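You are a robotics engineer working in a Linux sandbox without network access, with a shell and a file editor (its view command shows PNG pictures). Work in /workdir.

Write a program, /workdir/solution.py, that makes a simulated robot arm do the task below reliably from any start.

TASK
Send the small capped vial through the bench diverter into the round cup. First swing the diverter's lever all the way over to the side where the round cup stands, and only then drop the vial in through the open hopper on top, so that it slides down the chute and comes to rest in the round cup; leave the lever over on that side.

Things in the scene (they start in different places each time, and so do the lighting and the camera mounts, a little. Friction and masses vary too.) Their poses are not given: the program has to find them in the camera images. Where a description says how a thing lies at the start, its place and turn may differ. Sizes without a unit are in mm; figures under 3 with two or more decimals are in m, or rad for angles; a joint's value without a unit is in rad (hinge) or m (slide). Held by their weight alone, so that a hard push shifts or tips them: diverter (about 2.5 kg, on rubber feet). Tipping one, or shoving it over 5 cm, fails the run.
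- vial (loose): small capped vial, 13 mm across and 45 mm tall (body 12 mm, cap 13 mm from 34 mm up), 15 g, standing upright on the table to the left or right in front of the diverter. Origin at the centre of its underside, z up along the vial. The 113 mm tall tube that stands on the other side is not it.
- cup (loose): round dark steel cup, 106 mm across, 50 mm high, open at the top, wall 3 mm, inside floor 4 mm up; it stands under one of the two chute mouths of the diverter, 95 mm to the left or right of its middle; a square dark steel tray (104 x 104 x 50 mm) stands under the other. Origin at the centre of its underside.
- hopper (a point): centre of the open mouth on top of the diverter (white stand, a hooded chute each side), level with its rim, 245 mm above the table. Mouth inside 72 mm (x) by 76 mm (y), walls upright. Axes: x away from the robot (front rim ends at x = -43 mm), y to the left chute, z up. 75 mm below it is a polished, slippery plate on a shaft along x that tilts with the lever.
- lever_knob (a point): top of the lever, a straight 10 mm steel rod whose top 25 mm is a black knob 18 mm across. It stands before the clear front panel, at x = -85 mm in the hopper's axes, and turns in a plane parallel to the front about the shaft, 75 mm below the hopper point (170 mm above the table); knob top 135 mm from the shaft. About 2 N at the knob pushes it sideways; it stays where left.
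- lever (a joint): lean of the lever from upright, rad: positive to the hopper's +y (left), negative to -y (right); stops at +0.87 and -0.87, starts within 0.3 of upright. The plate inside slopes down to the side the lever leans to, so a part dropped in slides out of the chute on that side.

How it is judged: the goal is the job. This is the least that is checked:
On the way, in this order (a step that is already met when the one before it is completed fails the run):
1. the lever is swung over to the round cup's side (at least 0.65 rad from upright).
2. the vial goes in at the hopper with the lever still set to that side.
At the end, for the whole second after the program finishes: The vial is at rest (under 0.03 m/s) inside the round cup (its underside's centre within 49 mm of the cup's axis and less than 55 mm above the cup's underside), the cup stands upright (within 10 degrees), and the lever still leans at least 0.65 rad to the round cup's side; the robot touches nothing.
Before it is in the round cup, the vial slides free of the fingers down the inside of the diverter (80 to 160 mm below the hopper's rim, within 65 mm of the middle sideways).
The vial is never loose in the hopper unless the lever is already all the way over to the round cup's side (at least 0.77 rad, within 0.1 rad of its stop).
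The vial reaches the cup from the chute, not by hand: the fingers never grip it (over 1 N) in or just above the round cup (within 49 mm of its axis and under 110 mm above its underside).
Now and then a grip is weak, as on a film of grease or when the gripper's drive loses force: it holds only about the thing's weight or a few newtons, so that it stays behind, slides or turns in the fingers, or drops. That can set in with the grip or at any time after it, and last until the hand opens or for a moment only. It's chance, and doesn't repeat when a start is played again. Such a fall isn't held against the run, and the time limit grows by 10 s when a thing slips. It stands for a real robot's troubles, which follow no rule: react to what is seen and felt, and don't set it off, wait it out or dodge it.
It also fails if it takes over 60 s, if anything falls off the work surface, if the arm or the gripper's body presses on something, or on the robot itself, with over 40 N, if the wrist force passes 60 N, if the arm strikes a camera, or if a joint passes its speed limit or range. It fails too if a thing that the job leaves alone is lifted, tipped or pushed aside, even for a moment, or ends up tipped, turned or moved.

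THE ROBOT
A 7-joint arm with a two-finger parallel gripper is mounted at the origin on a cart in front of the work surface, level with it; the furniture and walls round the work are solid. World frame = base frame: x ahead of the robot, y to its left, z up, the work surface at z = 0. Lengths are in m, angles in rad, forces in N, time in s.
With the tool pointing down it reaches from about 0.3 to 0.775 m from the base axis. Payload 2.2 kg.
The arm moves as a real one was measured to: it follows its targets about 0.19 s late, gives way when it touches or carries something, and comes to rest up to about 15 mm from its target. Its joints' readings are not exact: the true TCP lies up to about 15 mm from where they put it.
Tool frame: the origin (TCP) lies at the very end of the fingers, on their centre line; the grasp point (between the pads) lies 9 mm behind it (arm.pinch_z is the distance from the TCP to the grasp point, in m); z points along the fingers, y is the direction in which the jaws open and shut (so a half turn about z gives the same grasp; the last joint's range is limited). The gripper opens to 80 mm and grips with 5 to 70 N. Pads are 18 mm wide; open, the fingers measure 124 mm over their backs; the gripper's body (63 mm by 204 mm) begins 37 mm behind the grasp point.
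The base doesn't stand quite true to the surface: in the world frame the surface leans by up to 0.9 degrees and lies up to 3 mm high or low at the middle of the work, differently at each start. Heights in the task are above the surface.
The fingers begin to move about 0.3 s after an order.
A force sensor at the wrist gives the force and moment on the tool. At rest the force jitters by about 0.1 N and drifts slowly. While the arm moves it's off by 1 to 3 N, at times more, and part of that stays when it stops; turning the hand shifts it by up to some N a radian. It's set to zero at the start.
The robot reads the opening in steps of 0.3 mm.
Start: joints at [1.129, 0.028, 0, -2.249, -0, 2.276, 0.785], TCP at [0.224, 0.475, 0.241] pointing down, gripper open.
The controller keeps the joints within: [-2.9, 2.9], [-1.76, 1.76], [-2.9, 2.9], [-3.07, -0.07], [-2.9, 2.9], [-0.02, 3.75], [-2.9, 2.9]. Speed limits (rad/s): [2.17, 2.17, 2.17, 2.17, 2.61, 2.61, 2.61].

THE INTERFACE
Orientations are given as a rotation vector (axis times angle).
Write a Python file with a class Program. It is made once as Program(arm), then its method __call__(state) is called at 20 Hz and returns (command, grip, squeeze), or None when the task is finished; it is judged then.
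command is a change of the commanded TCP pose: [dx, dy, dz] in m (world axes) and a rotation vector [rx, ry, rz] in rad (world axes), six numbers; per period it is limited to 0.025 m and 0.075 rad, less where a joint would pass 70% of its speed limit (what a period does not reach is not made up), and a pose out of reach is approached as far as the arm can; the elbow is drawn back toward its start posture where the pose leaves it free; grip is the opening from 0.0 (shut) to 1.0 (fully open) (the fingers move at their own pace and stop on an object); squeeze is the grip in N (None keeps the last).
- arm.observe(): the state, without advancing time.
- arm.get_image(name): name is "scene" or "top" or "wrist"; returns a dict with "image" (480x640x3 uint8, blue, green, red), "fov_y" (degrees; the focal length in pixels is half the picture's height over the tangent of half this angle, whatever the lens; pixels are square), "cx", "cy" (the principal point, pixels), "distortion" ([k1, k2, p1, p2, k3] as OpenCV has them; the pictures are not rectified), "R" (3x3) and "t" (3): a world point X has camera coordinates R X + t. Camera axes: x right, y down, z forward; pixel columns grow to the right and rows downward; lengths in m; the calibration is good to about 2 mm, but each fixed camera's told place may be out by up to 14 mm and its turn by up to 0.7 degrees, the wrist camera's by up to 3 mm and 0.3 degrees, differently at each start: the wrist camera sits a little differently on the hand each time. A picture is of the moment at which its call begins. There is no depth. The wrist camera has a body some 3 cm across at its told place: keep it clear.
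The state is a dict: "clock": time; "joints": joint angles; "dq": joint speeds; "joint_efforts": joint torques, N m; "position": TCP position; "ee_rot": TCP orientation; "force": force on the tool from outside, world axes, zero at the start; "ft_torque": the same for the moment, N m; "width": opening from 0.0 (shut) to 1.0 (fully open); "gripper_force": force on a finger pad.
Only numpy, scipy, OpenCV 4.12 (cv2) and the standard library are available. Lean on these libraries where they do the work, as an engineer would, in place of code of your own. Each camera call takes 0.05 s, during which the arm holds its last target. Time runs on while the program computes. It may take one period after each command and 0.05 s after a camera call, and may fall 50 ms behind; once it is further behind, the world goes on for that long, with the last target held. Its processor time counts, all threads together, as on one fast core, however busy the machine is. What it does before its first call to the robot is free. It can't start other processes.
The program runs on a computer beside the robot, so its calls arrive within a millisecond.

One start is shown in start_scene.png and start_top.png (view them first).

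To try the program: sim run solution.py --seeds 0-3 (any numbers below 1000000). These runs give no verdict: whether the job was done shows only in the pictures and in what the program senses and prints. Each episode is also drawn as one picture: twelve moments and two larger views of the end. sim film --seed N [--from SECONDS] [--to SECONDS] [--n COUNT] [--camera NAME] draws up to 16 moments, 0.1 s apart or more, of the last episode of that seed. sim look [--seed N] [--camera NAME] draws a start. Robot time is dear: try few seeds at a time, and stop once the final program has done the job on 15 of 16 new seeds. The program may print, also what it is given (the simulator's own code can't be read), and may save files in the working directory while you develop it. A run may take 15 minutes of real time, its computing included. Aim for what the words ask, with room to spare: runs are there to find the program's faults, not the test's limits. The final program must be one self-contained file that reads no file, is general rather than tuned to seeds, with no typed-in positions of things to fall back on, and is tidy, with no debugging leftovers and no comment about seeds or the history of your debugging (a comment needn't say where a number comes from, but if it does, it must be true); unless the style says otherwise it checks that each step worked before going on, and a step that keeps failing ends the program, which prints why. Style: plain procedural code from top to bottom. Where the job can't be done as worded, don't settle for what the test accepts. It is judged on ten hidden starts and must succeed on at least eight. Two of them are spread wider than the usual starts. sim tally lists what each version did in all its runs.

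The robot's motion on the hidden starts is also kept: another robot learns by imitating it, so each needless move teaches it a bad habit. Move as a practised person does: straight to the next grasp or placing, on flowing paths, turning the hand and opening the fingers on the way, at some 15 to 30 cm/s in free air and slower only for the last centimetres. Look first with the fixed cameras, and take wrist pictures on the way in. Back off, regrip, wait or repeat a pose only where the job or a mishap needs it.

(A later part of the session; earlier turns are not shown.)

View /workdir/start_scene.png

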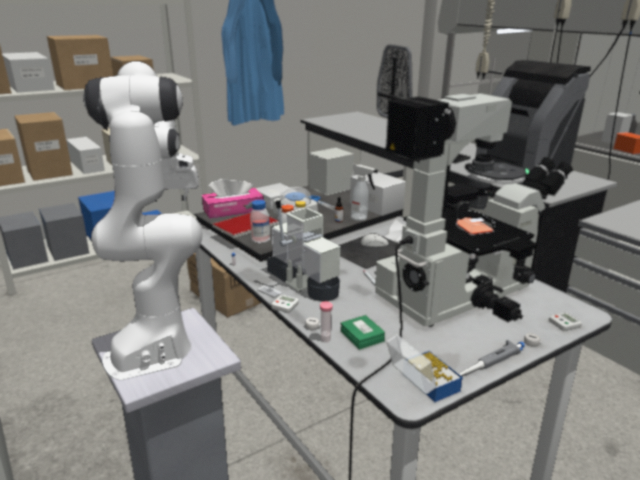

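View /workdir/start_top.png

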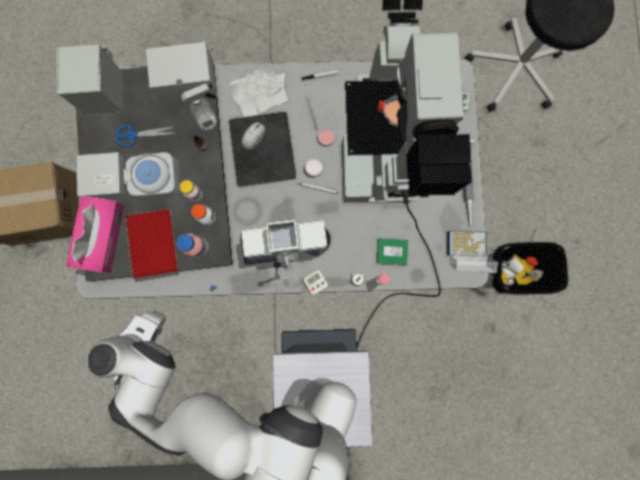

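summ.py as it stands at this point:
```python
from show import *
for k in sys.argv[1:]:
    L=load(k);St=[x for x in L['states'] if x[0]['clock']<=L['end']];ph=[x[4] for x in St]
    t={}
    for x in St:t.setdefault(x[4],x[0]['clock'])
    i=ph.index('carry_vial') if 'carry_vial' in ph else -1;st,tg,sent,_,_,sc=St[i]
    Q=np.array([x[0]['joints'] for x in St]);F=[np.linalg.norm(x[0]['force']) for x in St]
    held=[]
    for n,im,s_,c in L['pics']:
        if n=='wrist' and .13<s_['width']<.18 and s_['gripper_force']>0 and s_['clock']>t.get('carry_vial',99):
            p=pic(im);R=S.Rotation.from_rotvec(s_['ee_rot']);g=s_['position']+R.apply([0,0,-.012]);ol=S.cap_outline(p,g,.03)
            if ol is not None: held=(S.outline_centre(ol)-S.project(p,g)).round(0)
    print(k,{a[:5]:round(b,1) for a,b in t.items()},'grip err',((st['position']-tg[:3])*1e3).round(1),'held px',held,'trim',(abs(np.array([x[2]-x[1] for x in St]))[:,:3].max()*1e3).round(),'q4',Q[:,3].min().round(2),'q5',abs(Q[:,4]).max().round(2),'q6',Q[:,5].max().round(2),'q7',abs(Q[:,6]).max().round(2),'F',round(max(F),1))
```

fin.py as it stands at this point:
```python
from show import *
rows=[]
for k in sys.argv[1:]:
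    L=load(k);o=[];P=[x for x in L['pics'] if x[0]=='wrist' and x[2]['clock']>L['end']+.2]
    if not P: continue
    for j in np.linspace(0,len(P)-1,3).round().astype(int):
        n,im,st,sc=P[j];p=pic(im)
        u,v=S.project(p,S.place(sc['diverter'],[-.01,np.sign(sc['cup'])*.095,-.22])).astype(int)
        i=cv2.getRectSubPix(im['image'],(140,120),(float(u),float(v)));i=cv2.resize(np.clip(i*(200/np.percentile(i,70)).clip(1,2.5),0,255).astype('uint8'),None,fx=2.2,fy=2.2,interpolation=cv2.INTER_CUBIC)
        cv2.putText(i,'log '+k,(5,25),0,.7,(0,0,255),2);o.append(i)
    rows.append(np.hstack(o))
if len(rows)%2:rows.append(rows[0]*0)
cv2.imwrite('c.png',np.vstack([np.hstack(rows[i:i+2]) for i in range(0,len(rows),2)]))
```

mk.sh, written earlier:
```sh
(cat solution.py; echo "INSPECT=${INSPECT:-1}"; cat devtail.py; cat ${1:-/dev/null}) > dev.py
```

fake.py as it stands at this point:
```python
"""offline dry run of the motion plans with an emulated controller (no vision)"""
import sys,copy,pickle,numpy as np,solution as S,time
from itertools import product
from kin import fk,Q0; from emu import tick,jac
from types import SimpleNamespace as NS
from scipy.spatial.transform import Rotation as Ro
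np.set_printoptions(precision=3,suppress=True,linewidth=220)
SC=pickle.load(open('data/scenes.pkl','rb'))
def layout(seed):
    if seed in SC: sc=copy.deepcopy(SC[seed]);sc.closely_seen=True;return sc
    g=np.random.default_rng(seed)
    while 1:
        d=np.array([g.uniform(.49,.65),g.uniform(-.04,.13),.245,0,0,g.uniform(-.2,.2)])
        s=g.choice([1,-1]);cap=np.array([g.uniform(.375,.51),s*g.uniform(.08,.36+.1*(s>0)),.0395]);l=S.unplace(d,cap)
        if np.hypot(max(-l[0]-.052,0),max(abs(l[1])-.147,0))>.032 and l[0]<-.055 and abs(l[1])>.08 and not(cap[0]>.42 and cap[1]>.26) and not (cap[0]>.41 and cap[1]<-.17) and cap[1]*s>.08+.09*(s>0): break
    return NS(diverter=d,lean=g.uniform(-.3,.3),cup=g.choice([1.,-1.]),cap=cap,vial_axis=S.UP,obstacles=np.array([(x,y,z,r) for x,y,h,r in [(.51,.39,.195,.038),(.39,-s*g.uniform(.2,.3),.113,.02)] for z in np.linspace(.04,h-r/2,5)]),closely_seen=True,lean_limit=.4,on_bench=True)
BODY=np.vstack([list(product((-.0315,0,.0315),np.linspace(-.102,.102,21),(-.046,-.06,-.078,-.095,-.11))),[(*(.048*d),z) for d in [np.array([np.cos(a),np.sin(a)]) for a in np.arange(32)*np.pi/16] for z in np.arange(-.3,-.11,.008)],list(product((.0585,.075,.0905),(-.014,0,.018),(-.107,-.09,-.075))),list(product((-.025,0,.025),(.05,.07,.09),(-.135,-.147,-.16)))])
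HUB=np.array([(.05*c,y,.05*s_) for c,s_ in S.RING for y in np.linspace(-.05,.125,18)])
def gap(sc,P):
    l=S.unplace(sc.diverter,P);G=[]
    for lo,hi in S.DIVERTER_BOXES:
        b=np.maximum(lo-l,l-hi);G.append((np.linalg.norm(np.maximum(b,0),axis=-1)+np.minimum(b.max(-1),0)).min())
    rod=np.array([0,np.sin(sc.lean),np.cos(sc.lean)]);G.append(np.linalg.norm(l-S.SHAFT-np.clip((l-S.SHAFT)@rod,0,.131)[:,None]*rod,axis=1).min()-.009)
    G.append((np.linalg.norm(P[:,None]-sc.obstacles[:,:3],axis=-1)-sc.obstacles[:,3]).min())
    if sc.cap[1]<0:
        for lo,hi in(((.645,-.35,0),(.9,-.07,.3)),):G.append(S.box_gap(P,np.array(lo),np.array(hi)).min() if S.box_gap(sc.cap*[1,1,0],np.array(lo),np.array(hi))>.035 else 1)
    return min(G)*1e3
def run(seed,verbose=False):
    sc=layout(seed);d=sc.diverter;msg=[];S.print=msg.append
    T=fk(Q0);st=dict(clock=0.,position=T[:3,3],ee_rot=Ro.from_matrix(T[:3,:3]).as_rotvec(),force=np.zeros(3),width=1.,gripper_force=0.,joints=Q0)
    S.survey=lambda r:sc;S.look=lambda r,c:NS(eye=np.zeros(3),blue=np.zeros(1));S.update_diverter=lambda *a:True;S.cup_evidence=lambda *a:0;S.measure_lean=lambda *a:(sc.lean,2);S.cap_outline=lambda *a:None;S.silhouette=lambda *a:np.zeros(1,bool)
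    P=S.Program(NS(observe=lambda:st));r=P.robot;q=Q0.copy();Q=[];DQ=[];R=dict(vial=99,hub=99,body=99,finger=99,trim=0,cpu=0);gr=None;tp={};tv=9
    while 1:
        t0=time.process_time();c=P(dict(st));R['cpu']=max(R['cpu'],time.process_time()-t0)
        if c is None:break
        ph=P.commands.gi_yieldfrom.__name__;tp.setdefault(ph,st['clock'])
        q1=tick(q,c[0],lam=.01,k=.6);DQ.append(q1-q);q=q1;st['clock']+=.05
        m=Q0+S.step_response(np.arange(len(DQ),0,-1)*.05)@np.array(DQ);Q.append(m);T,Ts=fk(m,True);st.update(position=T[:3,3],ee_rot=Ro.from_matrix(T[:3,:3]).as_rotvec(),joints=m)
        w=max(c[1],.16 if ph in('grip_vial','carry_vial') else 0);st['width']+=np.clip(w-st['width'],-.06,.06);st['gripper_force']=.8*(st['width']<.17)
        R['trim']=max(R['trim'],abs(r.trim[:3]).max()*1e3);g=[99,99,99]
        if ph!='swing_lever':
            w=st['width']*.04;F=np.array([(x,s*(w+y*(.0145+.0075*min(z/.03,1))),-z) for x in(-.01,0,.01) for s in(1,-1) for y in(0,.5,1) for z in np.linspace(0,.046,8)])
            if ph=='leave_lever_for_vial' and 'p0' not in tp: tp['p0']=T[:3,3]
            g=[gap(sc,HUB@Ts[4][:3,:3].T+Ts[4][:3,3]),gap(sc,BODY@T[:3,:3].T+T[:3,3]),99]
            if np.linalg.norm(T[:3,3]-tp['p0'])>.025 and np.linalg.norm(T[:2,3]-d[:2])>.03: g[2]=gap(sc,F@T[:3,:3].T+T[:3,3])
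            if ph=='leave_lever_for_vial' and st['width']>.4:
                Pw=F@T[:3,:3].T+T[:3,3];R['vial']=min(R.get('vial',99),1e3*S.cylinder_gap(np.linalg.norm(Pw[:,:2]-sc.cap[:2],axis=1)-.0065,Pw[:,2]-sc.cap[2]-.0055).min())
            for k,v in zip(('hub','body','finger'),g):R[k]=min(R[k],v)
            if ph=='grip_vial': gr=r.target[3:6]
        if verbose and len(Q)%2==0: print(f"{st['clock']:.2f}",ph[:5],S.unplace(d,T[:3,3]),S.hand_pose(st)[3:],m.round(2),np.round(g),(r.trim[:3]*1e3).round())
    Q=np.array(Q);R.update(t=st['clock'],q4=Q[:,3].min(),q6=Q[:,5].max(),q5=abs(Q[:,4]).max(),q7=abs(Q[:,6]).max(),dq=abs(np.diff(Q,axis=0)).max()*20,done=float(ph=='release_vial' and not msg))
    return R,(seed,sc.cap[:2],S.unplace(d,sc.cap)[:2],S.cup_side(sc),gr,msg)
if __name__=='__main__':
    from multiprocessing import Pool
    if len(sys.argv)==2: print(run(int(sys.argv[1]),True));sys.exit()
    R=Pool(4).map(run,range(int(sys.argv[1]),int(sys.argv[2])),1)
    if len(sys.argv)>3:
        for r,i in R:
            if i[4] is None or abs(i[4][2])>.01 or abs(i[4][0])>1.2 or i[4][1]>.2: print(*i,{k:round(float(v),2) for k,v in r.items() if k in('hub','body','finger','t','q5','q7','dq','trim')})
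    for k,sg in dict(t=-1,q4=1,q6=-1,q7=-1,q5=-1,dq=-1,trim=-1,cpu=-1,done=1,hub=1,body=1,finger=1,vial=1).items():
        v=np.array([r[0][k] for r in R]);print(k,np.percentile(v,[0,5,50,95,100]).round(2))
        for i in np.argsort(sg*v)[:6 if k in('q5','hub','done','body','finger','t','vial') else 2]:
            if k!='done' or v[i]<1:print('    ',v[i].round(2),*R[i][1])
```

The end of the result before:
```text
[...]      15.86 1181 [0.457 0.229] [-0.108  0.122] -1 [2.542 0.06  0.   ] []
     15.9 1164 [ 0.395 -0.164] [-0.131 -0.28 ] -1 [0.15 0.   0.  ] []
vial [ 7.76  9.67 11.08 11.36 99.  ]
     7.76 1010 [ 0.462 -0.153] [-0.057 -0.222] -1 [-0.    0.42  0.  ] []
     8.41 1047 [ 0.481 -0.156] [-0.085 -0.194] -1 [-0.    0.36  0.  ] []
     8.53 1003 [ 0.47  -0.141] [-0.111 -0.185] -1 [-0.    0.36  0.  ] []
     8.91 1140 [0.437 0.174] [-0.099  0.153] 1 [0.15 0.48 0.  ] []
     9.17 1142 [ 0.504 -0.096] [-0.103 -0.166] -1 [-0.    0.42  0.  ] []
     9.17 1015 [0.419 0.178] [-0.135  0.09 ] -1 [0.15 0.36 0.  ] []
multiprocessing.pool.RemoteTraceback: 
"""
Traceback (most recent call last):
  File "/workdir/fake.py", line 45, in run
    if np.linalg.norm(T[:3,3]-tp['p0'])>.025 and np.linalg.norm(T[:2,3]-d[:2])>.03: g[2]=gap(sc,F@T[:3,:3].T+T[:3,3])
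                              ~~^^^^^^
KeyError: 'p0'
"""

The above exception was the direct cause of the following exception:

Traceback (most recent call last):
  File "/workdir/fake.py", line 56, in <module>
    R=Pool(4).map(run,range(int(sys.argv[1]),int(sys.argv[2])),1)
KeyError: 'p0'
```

```bash
cd /workdir && export OMP_NUM_THREADS=1 OPENBLAS_NUM_THREADS=1; sed -i "s/if ph!='swing_lever':/if ph not in('swing_lever','inspect_lever'):/; s/(.9,-.07,.3)/(.9,-.07,.22)/" fake.py; python3 fake.py 100 220 | cut -c1-160 | grep -A2 -E '^(t|dq|trim|done|body|q7) ';  python3 fake.py 1000 1200 | cut -c1-160| grep -A3 -E '^(body) '; sim run solution.py --seeds 500,503
```

```text
t [ 9.55 10.1  10.95 12.17 13.85]
     13.85 212 [ 0.51  -0.153] [-0.06  -0.166] -1 [-1.942  0.42   0.   ] []
     13.75 100 [0.533 0.278] [-0.084  0.154] 1 [2.992 0.42  0.   ] []
--
q7 [0.88 0.97 1.26 1.92 2.69]
     2.69 212 [ 0.51  -0.153] [-0.06  -0.166] -1 [-1.942  0.42   0.   ] []
     2.51 175 [0.368 0.402] [-0.198  0.322] -1 [-0.75  0.    0.  ] []
--
dq [0.64 0.68 0.86 1.35 1.69]
     1.69 106 [ 0.438 -0.29 ] [-0.076 -0.37 ] -1 [1.2 0.  0. ] []
     1.62 107 [ 0.441 -0.331] [-0.13  -0.414] -1 [1.05 0.   0.  ] []
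trim [0.37 0.41 0.56 0.86 1.81]
     1.81 212 [ 0.51  -0.153] [-0.06  -0.166] -1 [-1.942  0.42   0.   ] []
     1.12 110 [ 0.442 -0.112] [-0.094 -0.212] -1 [-0.15  0.36  0.  ] []
--
done [1. 1. 1. 1. 1.]
hub [18.29 31.78 95.45 99.   99.  ]
     18.29 150 [ 0.458 -0.146] [-0.076 -0.256] -1 [-0.9   0.24  0.  ] []
--
body [ 7.67 14.17 27.06 35.49 37.81]
     7.67 210 [ 0.456 -0.122] [-0.096 -0.132] -1 [-0.3   0.48  0.  ] []
     8.64 100 [0.533 0.278] [-0.084  0.154] 1 [2.992 0.42  0.   ] []
body [ 4.1  13.55 28.83 36.04 37.7 ]
     4.1 1044 [ 0.483 -0.081] [-0.091 -0.134] -1 [-0.3   0.48  0.  ] []
     6.32 1107 [ 0.47  -0.115] [-0.1   -0.123] -1 [-0.3   0.48  0.  ] []
     8.15 1186 [0.401 0.186] [-0.057  0.213] 1 [-0.3  0.   0. ] []
seed 500: ran (14.6 s)
  peaks (forces smoothed over 0.04 s; joint_speed as a share of its limit): {'wrist_N': 4.38, 'joint_speed': 0.53}
seed 503: ran (13.85 s)
  peaks (forces smoothed over 0.04 s; joint_speed as a share of its limit): {'wrist_N': 3.87, 'joint_speed': 0.54}
seed 500 drawn, picture: /workdir/pics/film_50_500.png
seed 503 drawn, picture: /workdir/pics/film_50_503.png
2 run
```

View /workdir/pics/film_50_500.png

View /workdir/pics/film_50_503.png

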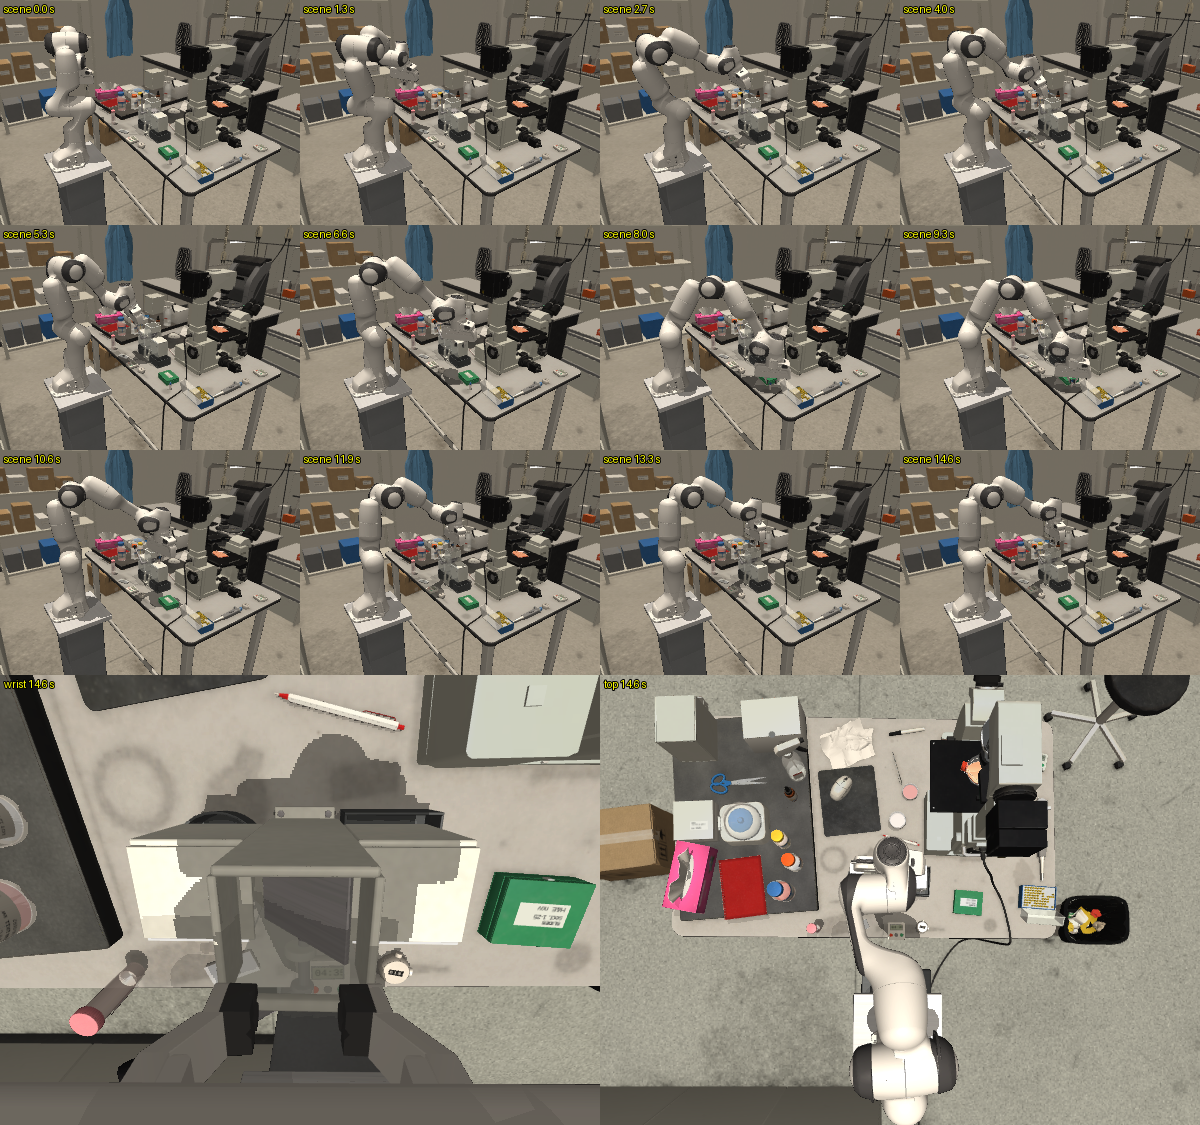

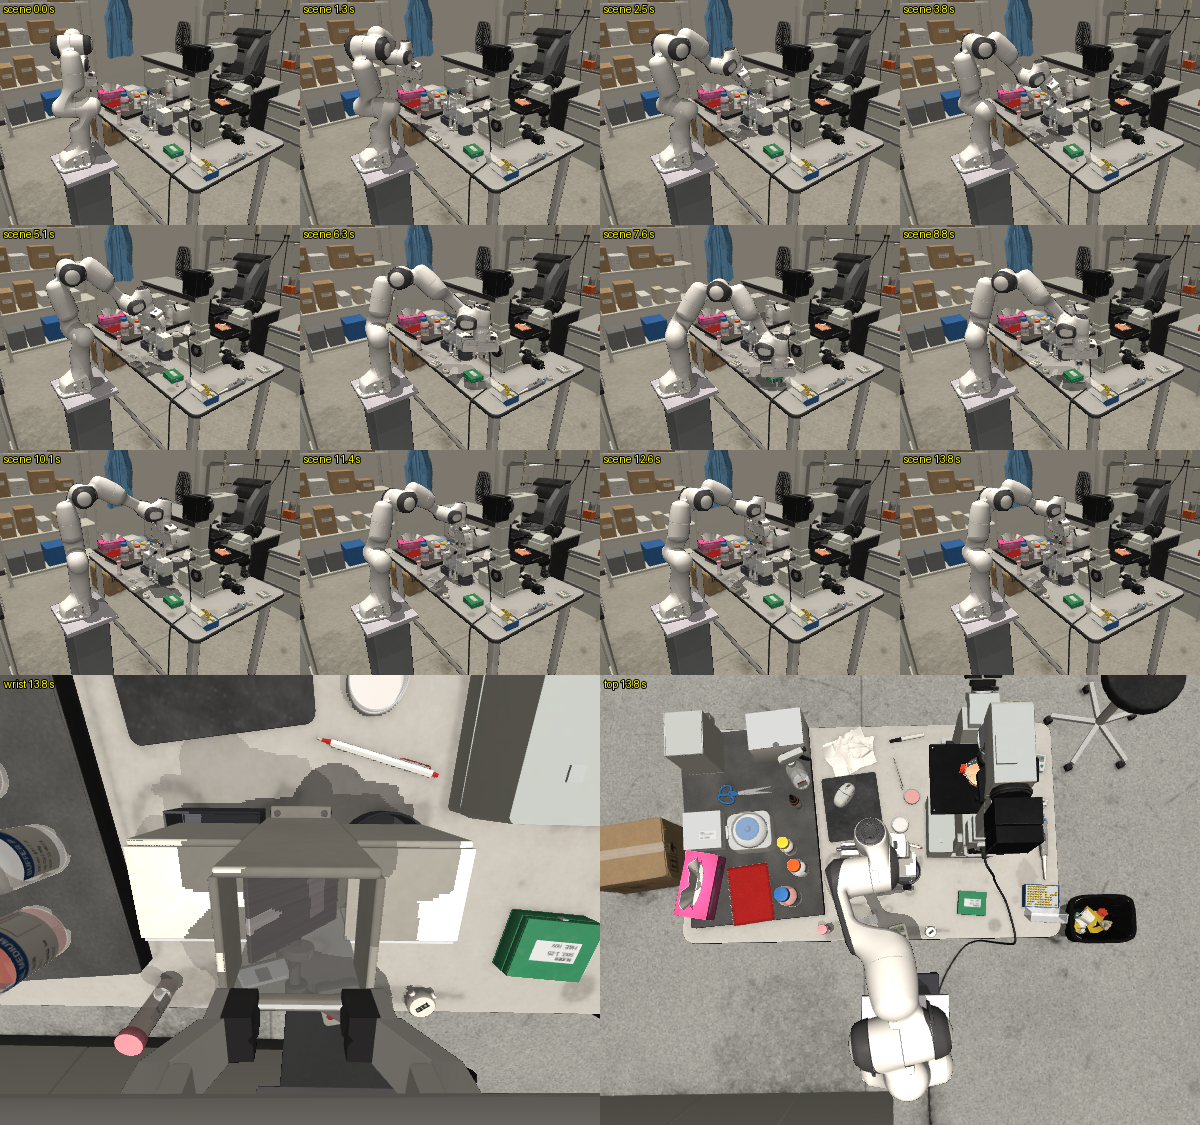

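```bash
cd /workdir && grep -n glassware devtail.py show.py summ.py fin.py; sh mk.sh; sim run dev.py --seeds 219; ls -t data/r*.pkl | head -1; k=$(ls -t data/r*.pkl | head -1 | tr -dc 0-9); python3 summ.py $k; python3 fin.py $k; awk 'length>119' solution.py; python3 -m pyflakes solution.py 2>&1 | head -3
```

View /workdir/c.png

```text
seed 219: ran (15.4 s, 0.05 s of it while the program computed)
  peaks (forces smoothed over 0.04 s; joint_speed as a share of its limit): {'wrist_N': 7.53, 'joint_speed': 0.53}
  printed:
    lever True 0.881 2.53 cup 3.8
    grasp (array([0.45, 0.36]), np.float64(0.025457496789940928)) vial [-0.1148  0.1605 -0.2055]
    END at 11.95
    log 28
seed 219 drawn, picture: /workdir/pics/film_51_219.png
1 run
data/r28.pkl
28 {'swing': 0.0, 'leave': 4.8, 'grip_': 7.3, 'carry': 8.0, 'relea': 10.8, '': 11.9} grip err [ 2.5  0.7 -2.9] held px [4. 8.] trim 15.0 q4 -2.95 q5 0.24 q6 3.5 q7 0.92 F 7.9
```

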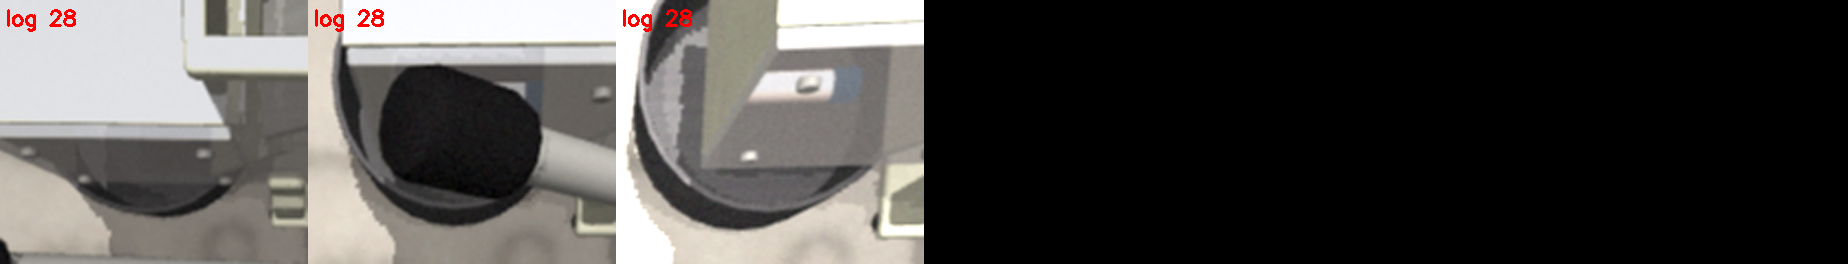

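```bash
cd /workdir && md5sum solution.py; sim run solution.py --seeds 600-603; cat > ends.py <<'E'
import sys,glob,cv2,numpy as np,os
T=[]
for k in sys.argv[1:]:
    im=cv2.imread(max(glob.glob(f'pics/film_*_{k}.png'),key=os.path.getmtime));t=im[675:1125].copy();cv2.putText(t,k,(480,30),0,1,(0,0,255),2)
    T.append(np.hstack([t[:,:600],cv2.resize(t[105:300,700:1080],(877,450),interpolation=cv2.INTER_CUBIC)]))
cv2.imwrite('e.png',np.vstack(T))
E
python3 ends.py 600 601 602 603
```

View /workdir/e.png

```text
efae567258eff5b4b2173a1fbf99ab29  solution.py
seed 600: ran (14.7 s, 0.7 s of it while the program computed)
  peaks (forces smoothed over 0.04 s; joint_speed as a share of its limit): {'wrist_N': 8.11, 'joint_speed': 0.36}
seed 601: ran (12.57 s, 0.67 s of it while the program computed)
  peaks (forces smoothed over 0.04 s; joint_speed as a share of its limit): {'wrist_N': 3.71, 'joint_speed': 0.44}
seed 602: ran (13.77 s, 0.72 s of it while the program computed)
  peaks (forces smoothed over 0.04 s; joint_speed as a share of its limit): {'wrist_N': 5.13, 'joint_speed': 0.38}
seed 603: ran (15.14 s, 0.79 s of it while the program computed)
  peaks (forces smoothed over 0.04 s; joint_speed as a share of its limit): {'wrist_N': 3.75, 'joint_speed': 0.55}
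seed 600 drawn, picture: /workdir/pics/film_55_600.png
seed 601 drawn, picture: /workdir/pics/film_55_601.png
seed 602 drawn, picture: /workdir/pics/film_55_602.png
seed 603 drawn, picture: /workdir/pics/film_55_603.png
4 run
```

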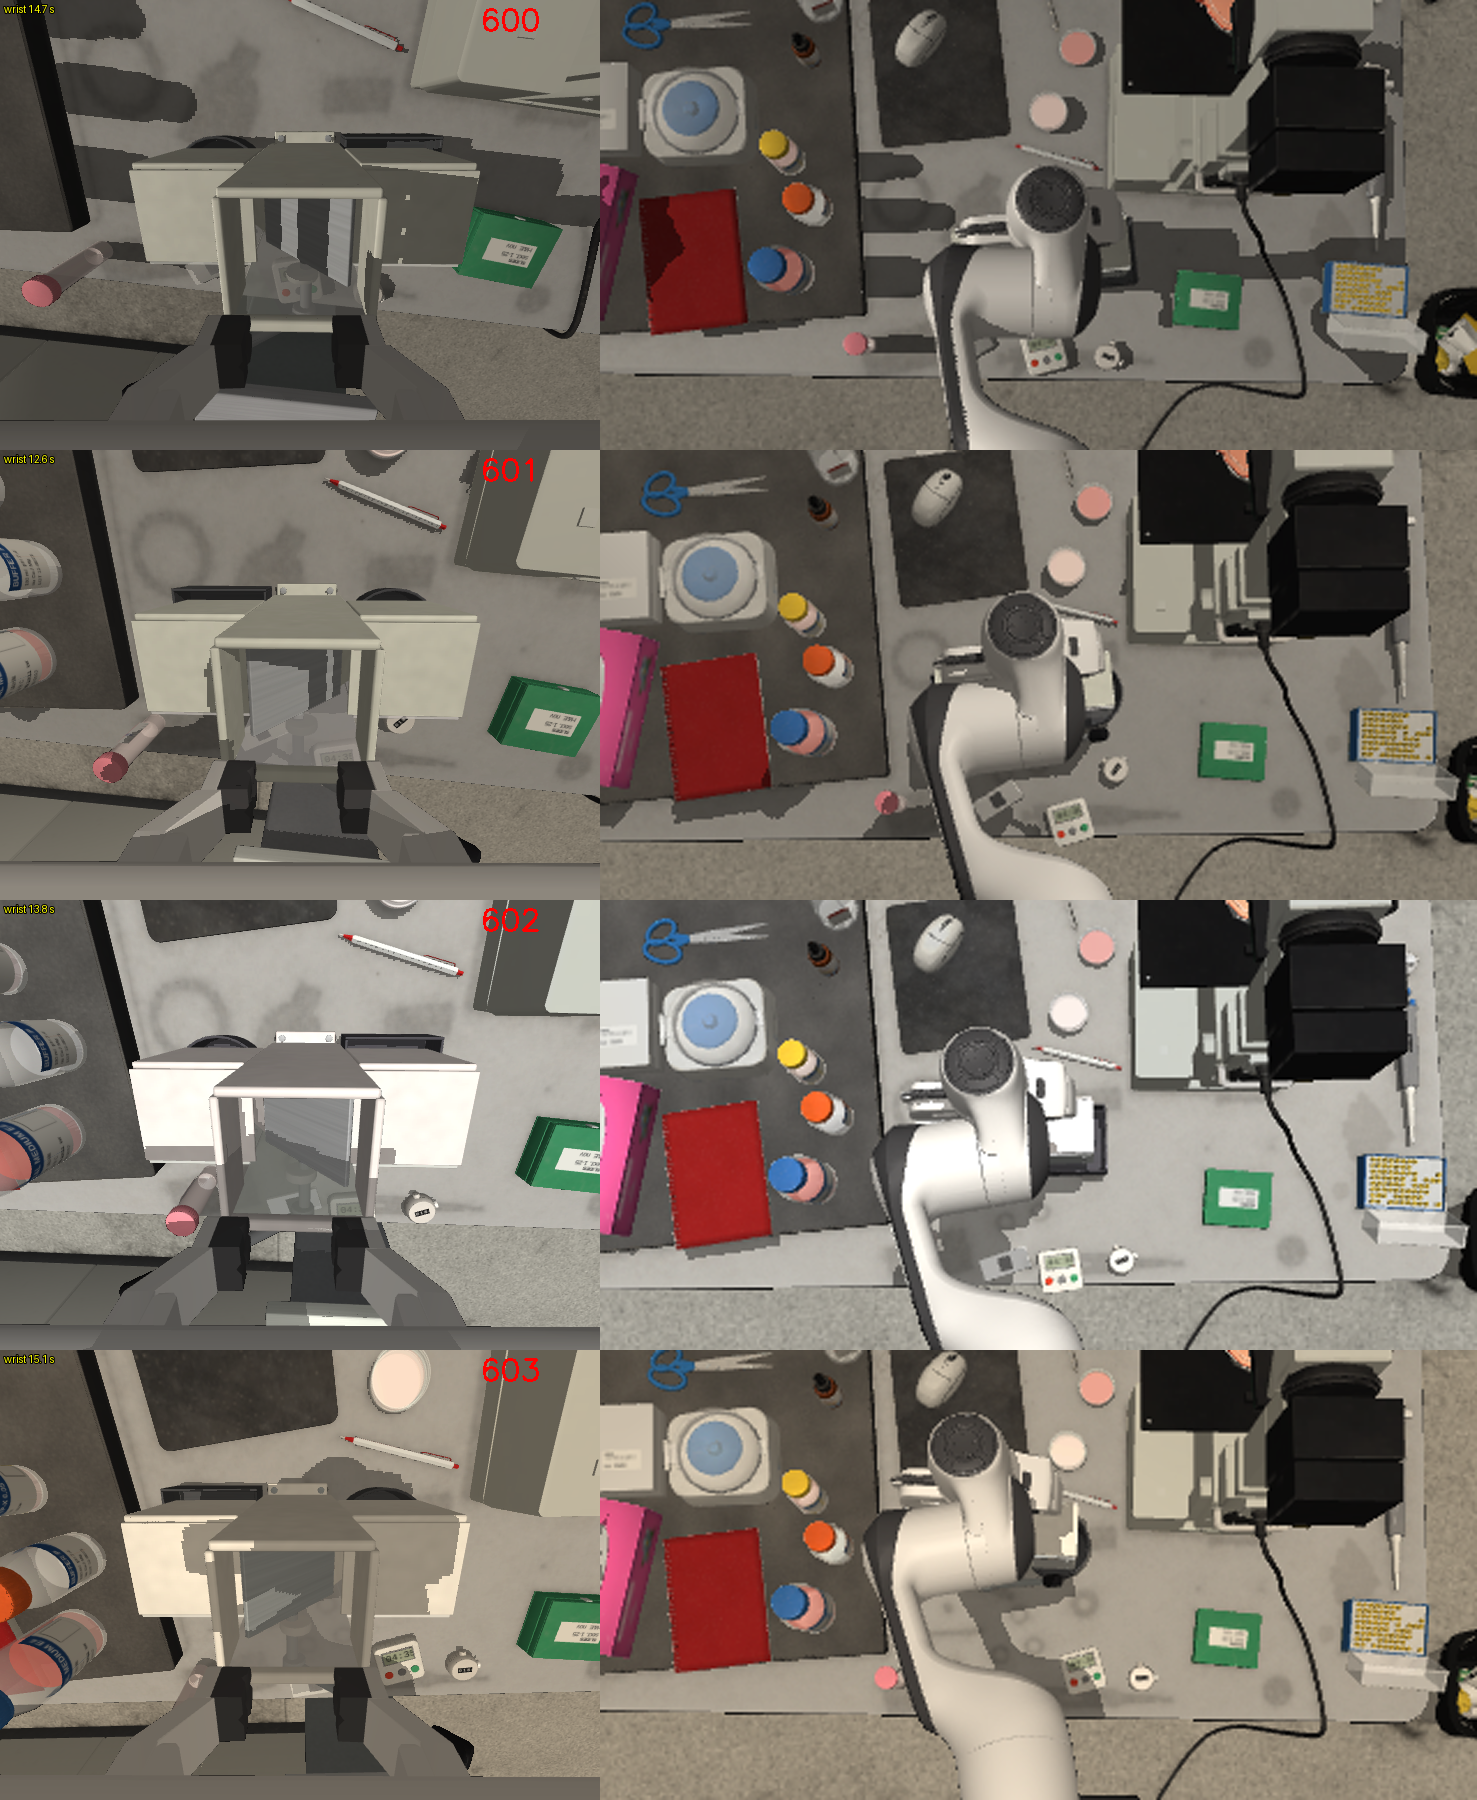

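```bash
cd /workdir && sim tally | tail -40; nproc; python3 -c "
import cv2,os;print(cv2.getNumThreads(),[ (k,v) for k,v in os.environ.items() if 'THREAD' in k])"; cat devtail.py | head -60
```

```text
versions 1-12: 25 runs
version 13, dev.py: 1 runs, on seeds 100; peak wrist force 6 N, highest fall 0 mm, largest shift of a thing to be left alone 0 mm
version 14, dev.py: 1 runs, on seeds 23; peak wrist force 4 N, highest fall 127 mm, largest shift of a thing to be left alone 0 mm
version 15, dev.py: 1 runs, on seeds 100; peak wrist force 6 N, highest fall 119 mm, largest shift of a thing to be left alone 0 mm
version 16, dev.py: 1 runs, on seeds 24; peak wrist force 5 N, highest fall 152 mm, largest shift of a thing to be left alone 0 mm
version 17, dev.py: 2 runs, on seeds 24-25; peak wrist force 12 N, highest fall 194 mm, largest shift of a thing to be left alone 0 mm
version 18, solution.py: 4 runs, on seeds 300-303; peak wrist force 7 N, highest fall 120 mm, largest shift of a thing to be left alone 0 mm
version 19, dev.py: 2 runs, on seeds 212,303; peak wrist force 7 N, highest fall 92 mm, largest shift of a thing to be left alone 0 mm
version 20, solution.py: 5 runs, on seeds 303,400-403; peak wrist force 5 N, highest fall 109 mm, largest shift of a thing to be left alone 0 mm
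version 21, solution.py: 5 runs, on seeds 402,500-503; peak wrist force 21 N, highest fall 109 mm, largest shift of a thing to be left alone 0 mm
version 22, dev.py: 1 runs, on seeds 503; peak wrist force 20 N, highest fall 0 mm, largest shift of a thing to be left alone 0 mm
version 23, solution.py as it stands: 6 runs, on seeds 500,503,600-603; peak wrist force 8 N, highest fall 109 mm, largest shift of a thing to be left alone 0 mm
version 24, dev.py: 1 runs, on seeds 219; peak wrist force 8 N, highest fall 130 mm, largest shift of a thing to be left alone 0 mm
4
4 []

# ---- development logging only
import pickle as _pk, os as _os
_L=dict(states=[],pics=[],scene=[]); _look=look; _survey=survey; _P=Program; _S=[]; _F=[]
_pr=print
def print(*a):
    _pr(*a)
    if str(a[0]).startswith('Stopped'): _F.append(1)
np.set_printoptions(precision=4,suppress=True)
class _Arm:
    def __init__(s,a): s.a=a; s.observe=a.observe; s.pinch_z=a.pinch_z
    def get_image(s,n):
        st=s.a.observe(); im=s.a.get_image(n); _L['pics'].append((n,im,st,dict(vars(_S[0])) if _S else None)); return im
def survey(r):
    s=_survey(r); _S.append(s); return s
def _inspect(robot):
    scene=_S[0]; print('END at',robot.state['clock']); _L['end']=robot.state['clock']
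    robot.arm.get_image('top'); robot.arm.get_image('wrist')
    if not INSPECT or _F: return
    a=robot.target; s=cup_side(scene)
    if a[2]<0.27: return
    t=easy_tilt(scene)*.8
    g=np.r_[place(scene.diverter,[-0.17,s*0.2,0.02]),scene.diverter[5],t,0]
    m=np.r_[place(scene.diverter,[-0.08,s*0.0,0.09]),scene.diverter[5],t,0]
    m2=np.r_[place(scene.diverter,[-0.19,s*0.02,0.04]),scene.diverter[5],t,0]
    rows=np.array([(*a,.28),(*m,.28),(*m2,.28),(*g,.28)])
    def w():
        if unplace(scene.diverter,robot.state['position'])[0]<-.14 and picture_due(robot,.2): robot.arm.get_image('wrist')
    yield from follow(robot,rows.copy,w)
    yield from hold(robot,g,lambda:False,.2)
    robot.arm.get_image('wrist')
class Program(_P):
    def __init__(s,arm): super().__init__(_Arm(arm)); s.ins=None
    def __call__(s,st):
        c=None
        if s.ins is None:
            try: c=super().__call__(st)
            except Exception:
                import traceback; print(traceback.format_exc())
            if c is None: s.ins=_inspect(s.robot) if _S else iter(())
        if s.ins is not None:
            s.robot.state=st; c=next(s.ins,None)
        f=s.commands.gi_yieldfrom
        _L['states'].append((st,s.robot.target,s.robot.sent,s.robot.gap,f.__name__ if f else '',dict(vars(_S[0])) if _S else None))
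        if c is None:
            k=0
            while _os.path.exists(f'data/r{k}.pkl'): k+=1
            _pk.dump(_L,open(f'data/r{k}.pkl','wb')); print('log',k)
        return c

_vp=vial_posture; _cg=choose_grasp
def vial_posture(*a):
    r=_vp(*a); print('posture',r); return r
def choose_grasp(*a):
    r=_cg(*a); print('grasp',r,'vial',unplace(a[0].diverter,a[0].cap)); return r

_sw=swing_lever
def swing_lever(r,s):
    o=yield from _sw(r,s); print('lever',o,round(pushed_lean(r,s),3),round(r.state['gripper_force'],2),'cup',round(s.cup,1)); return o
```

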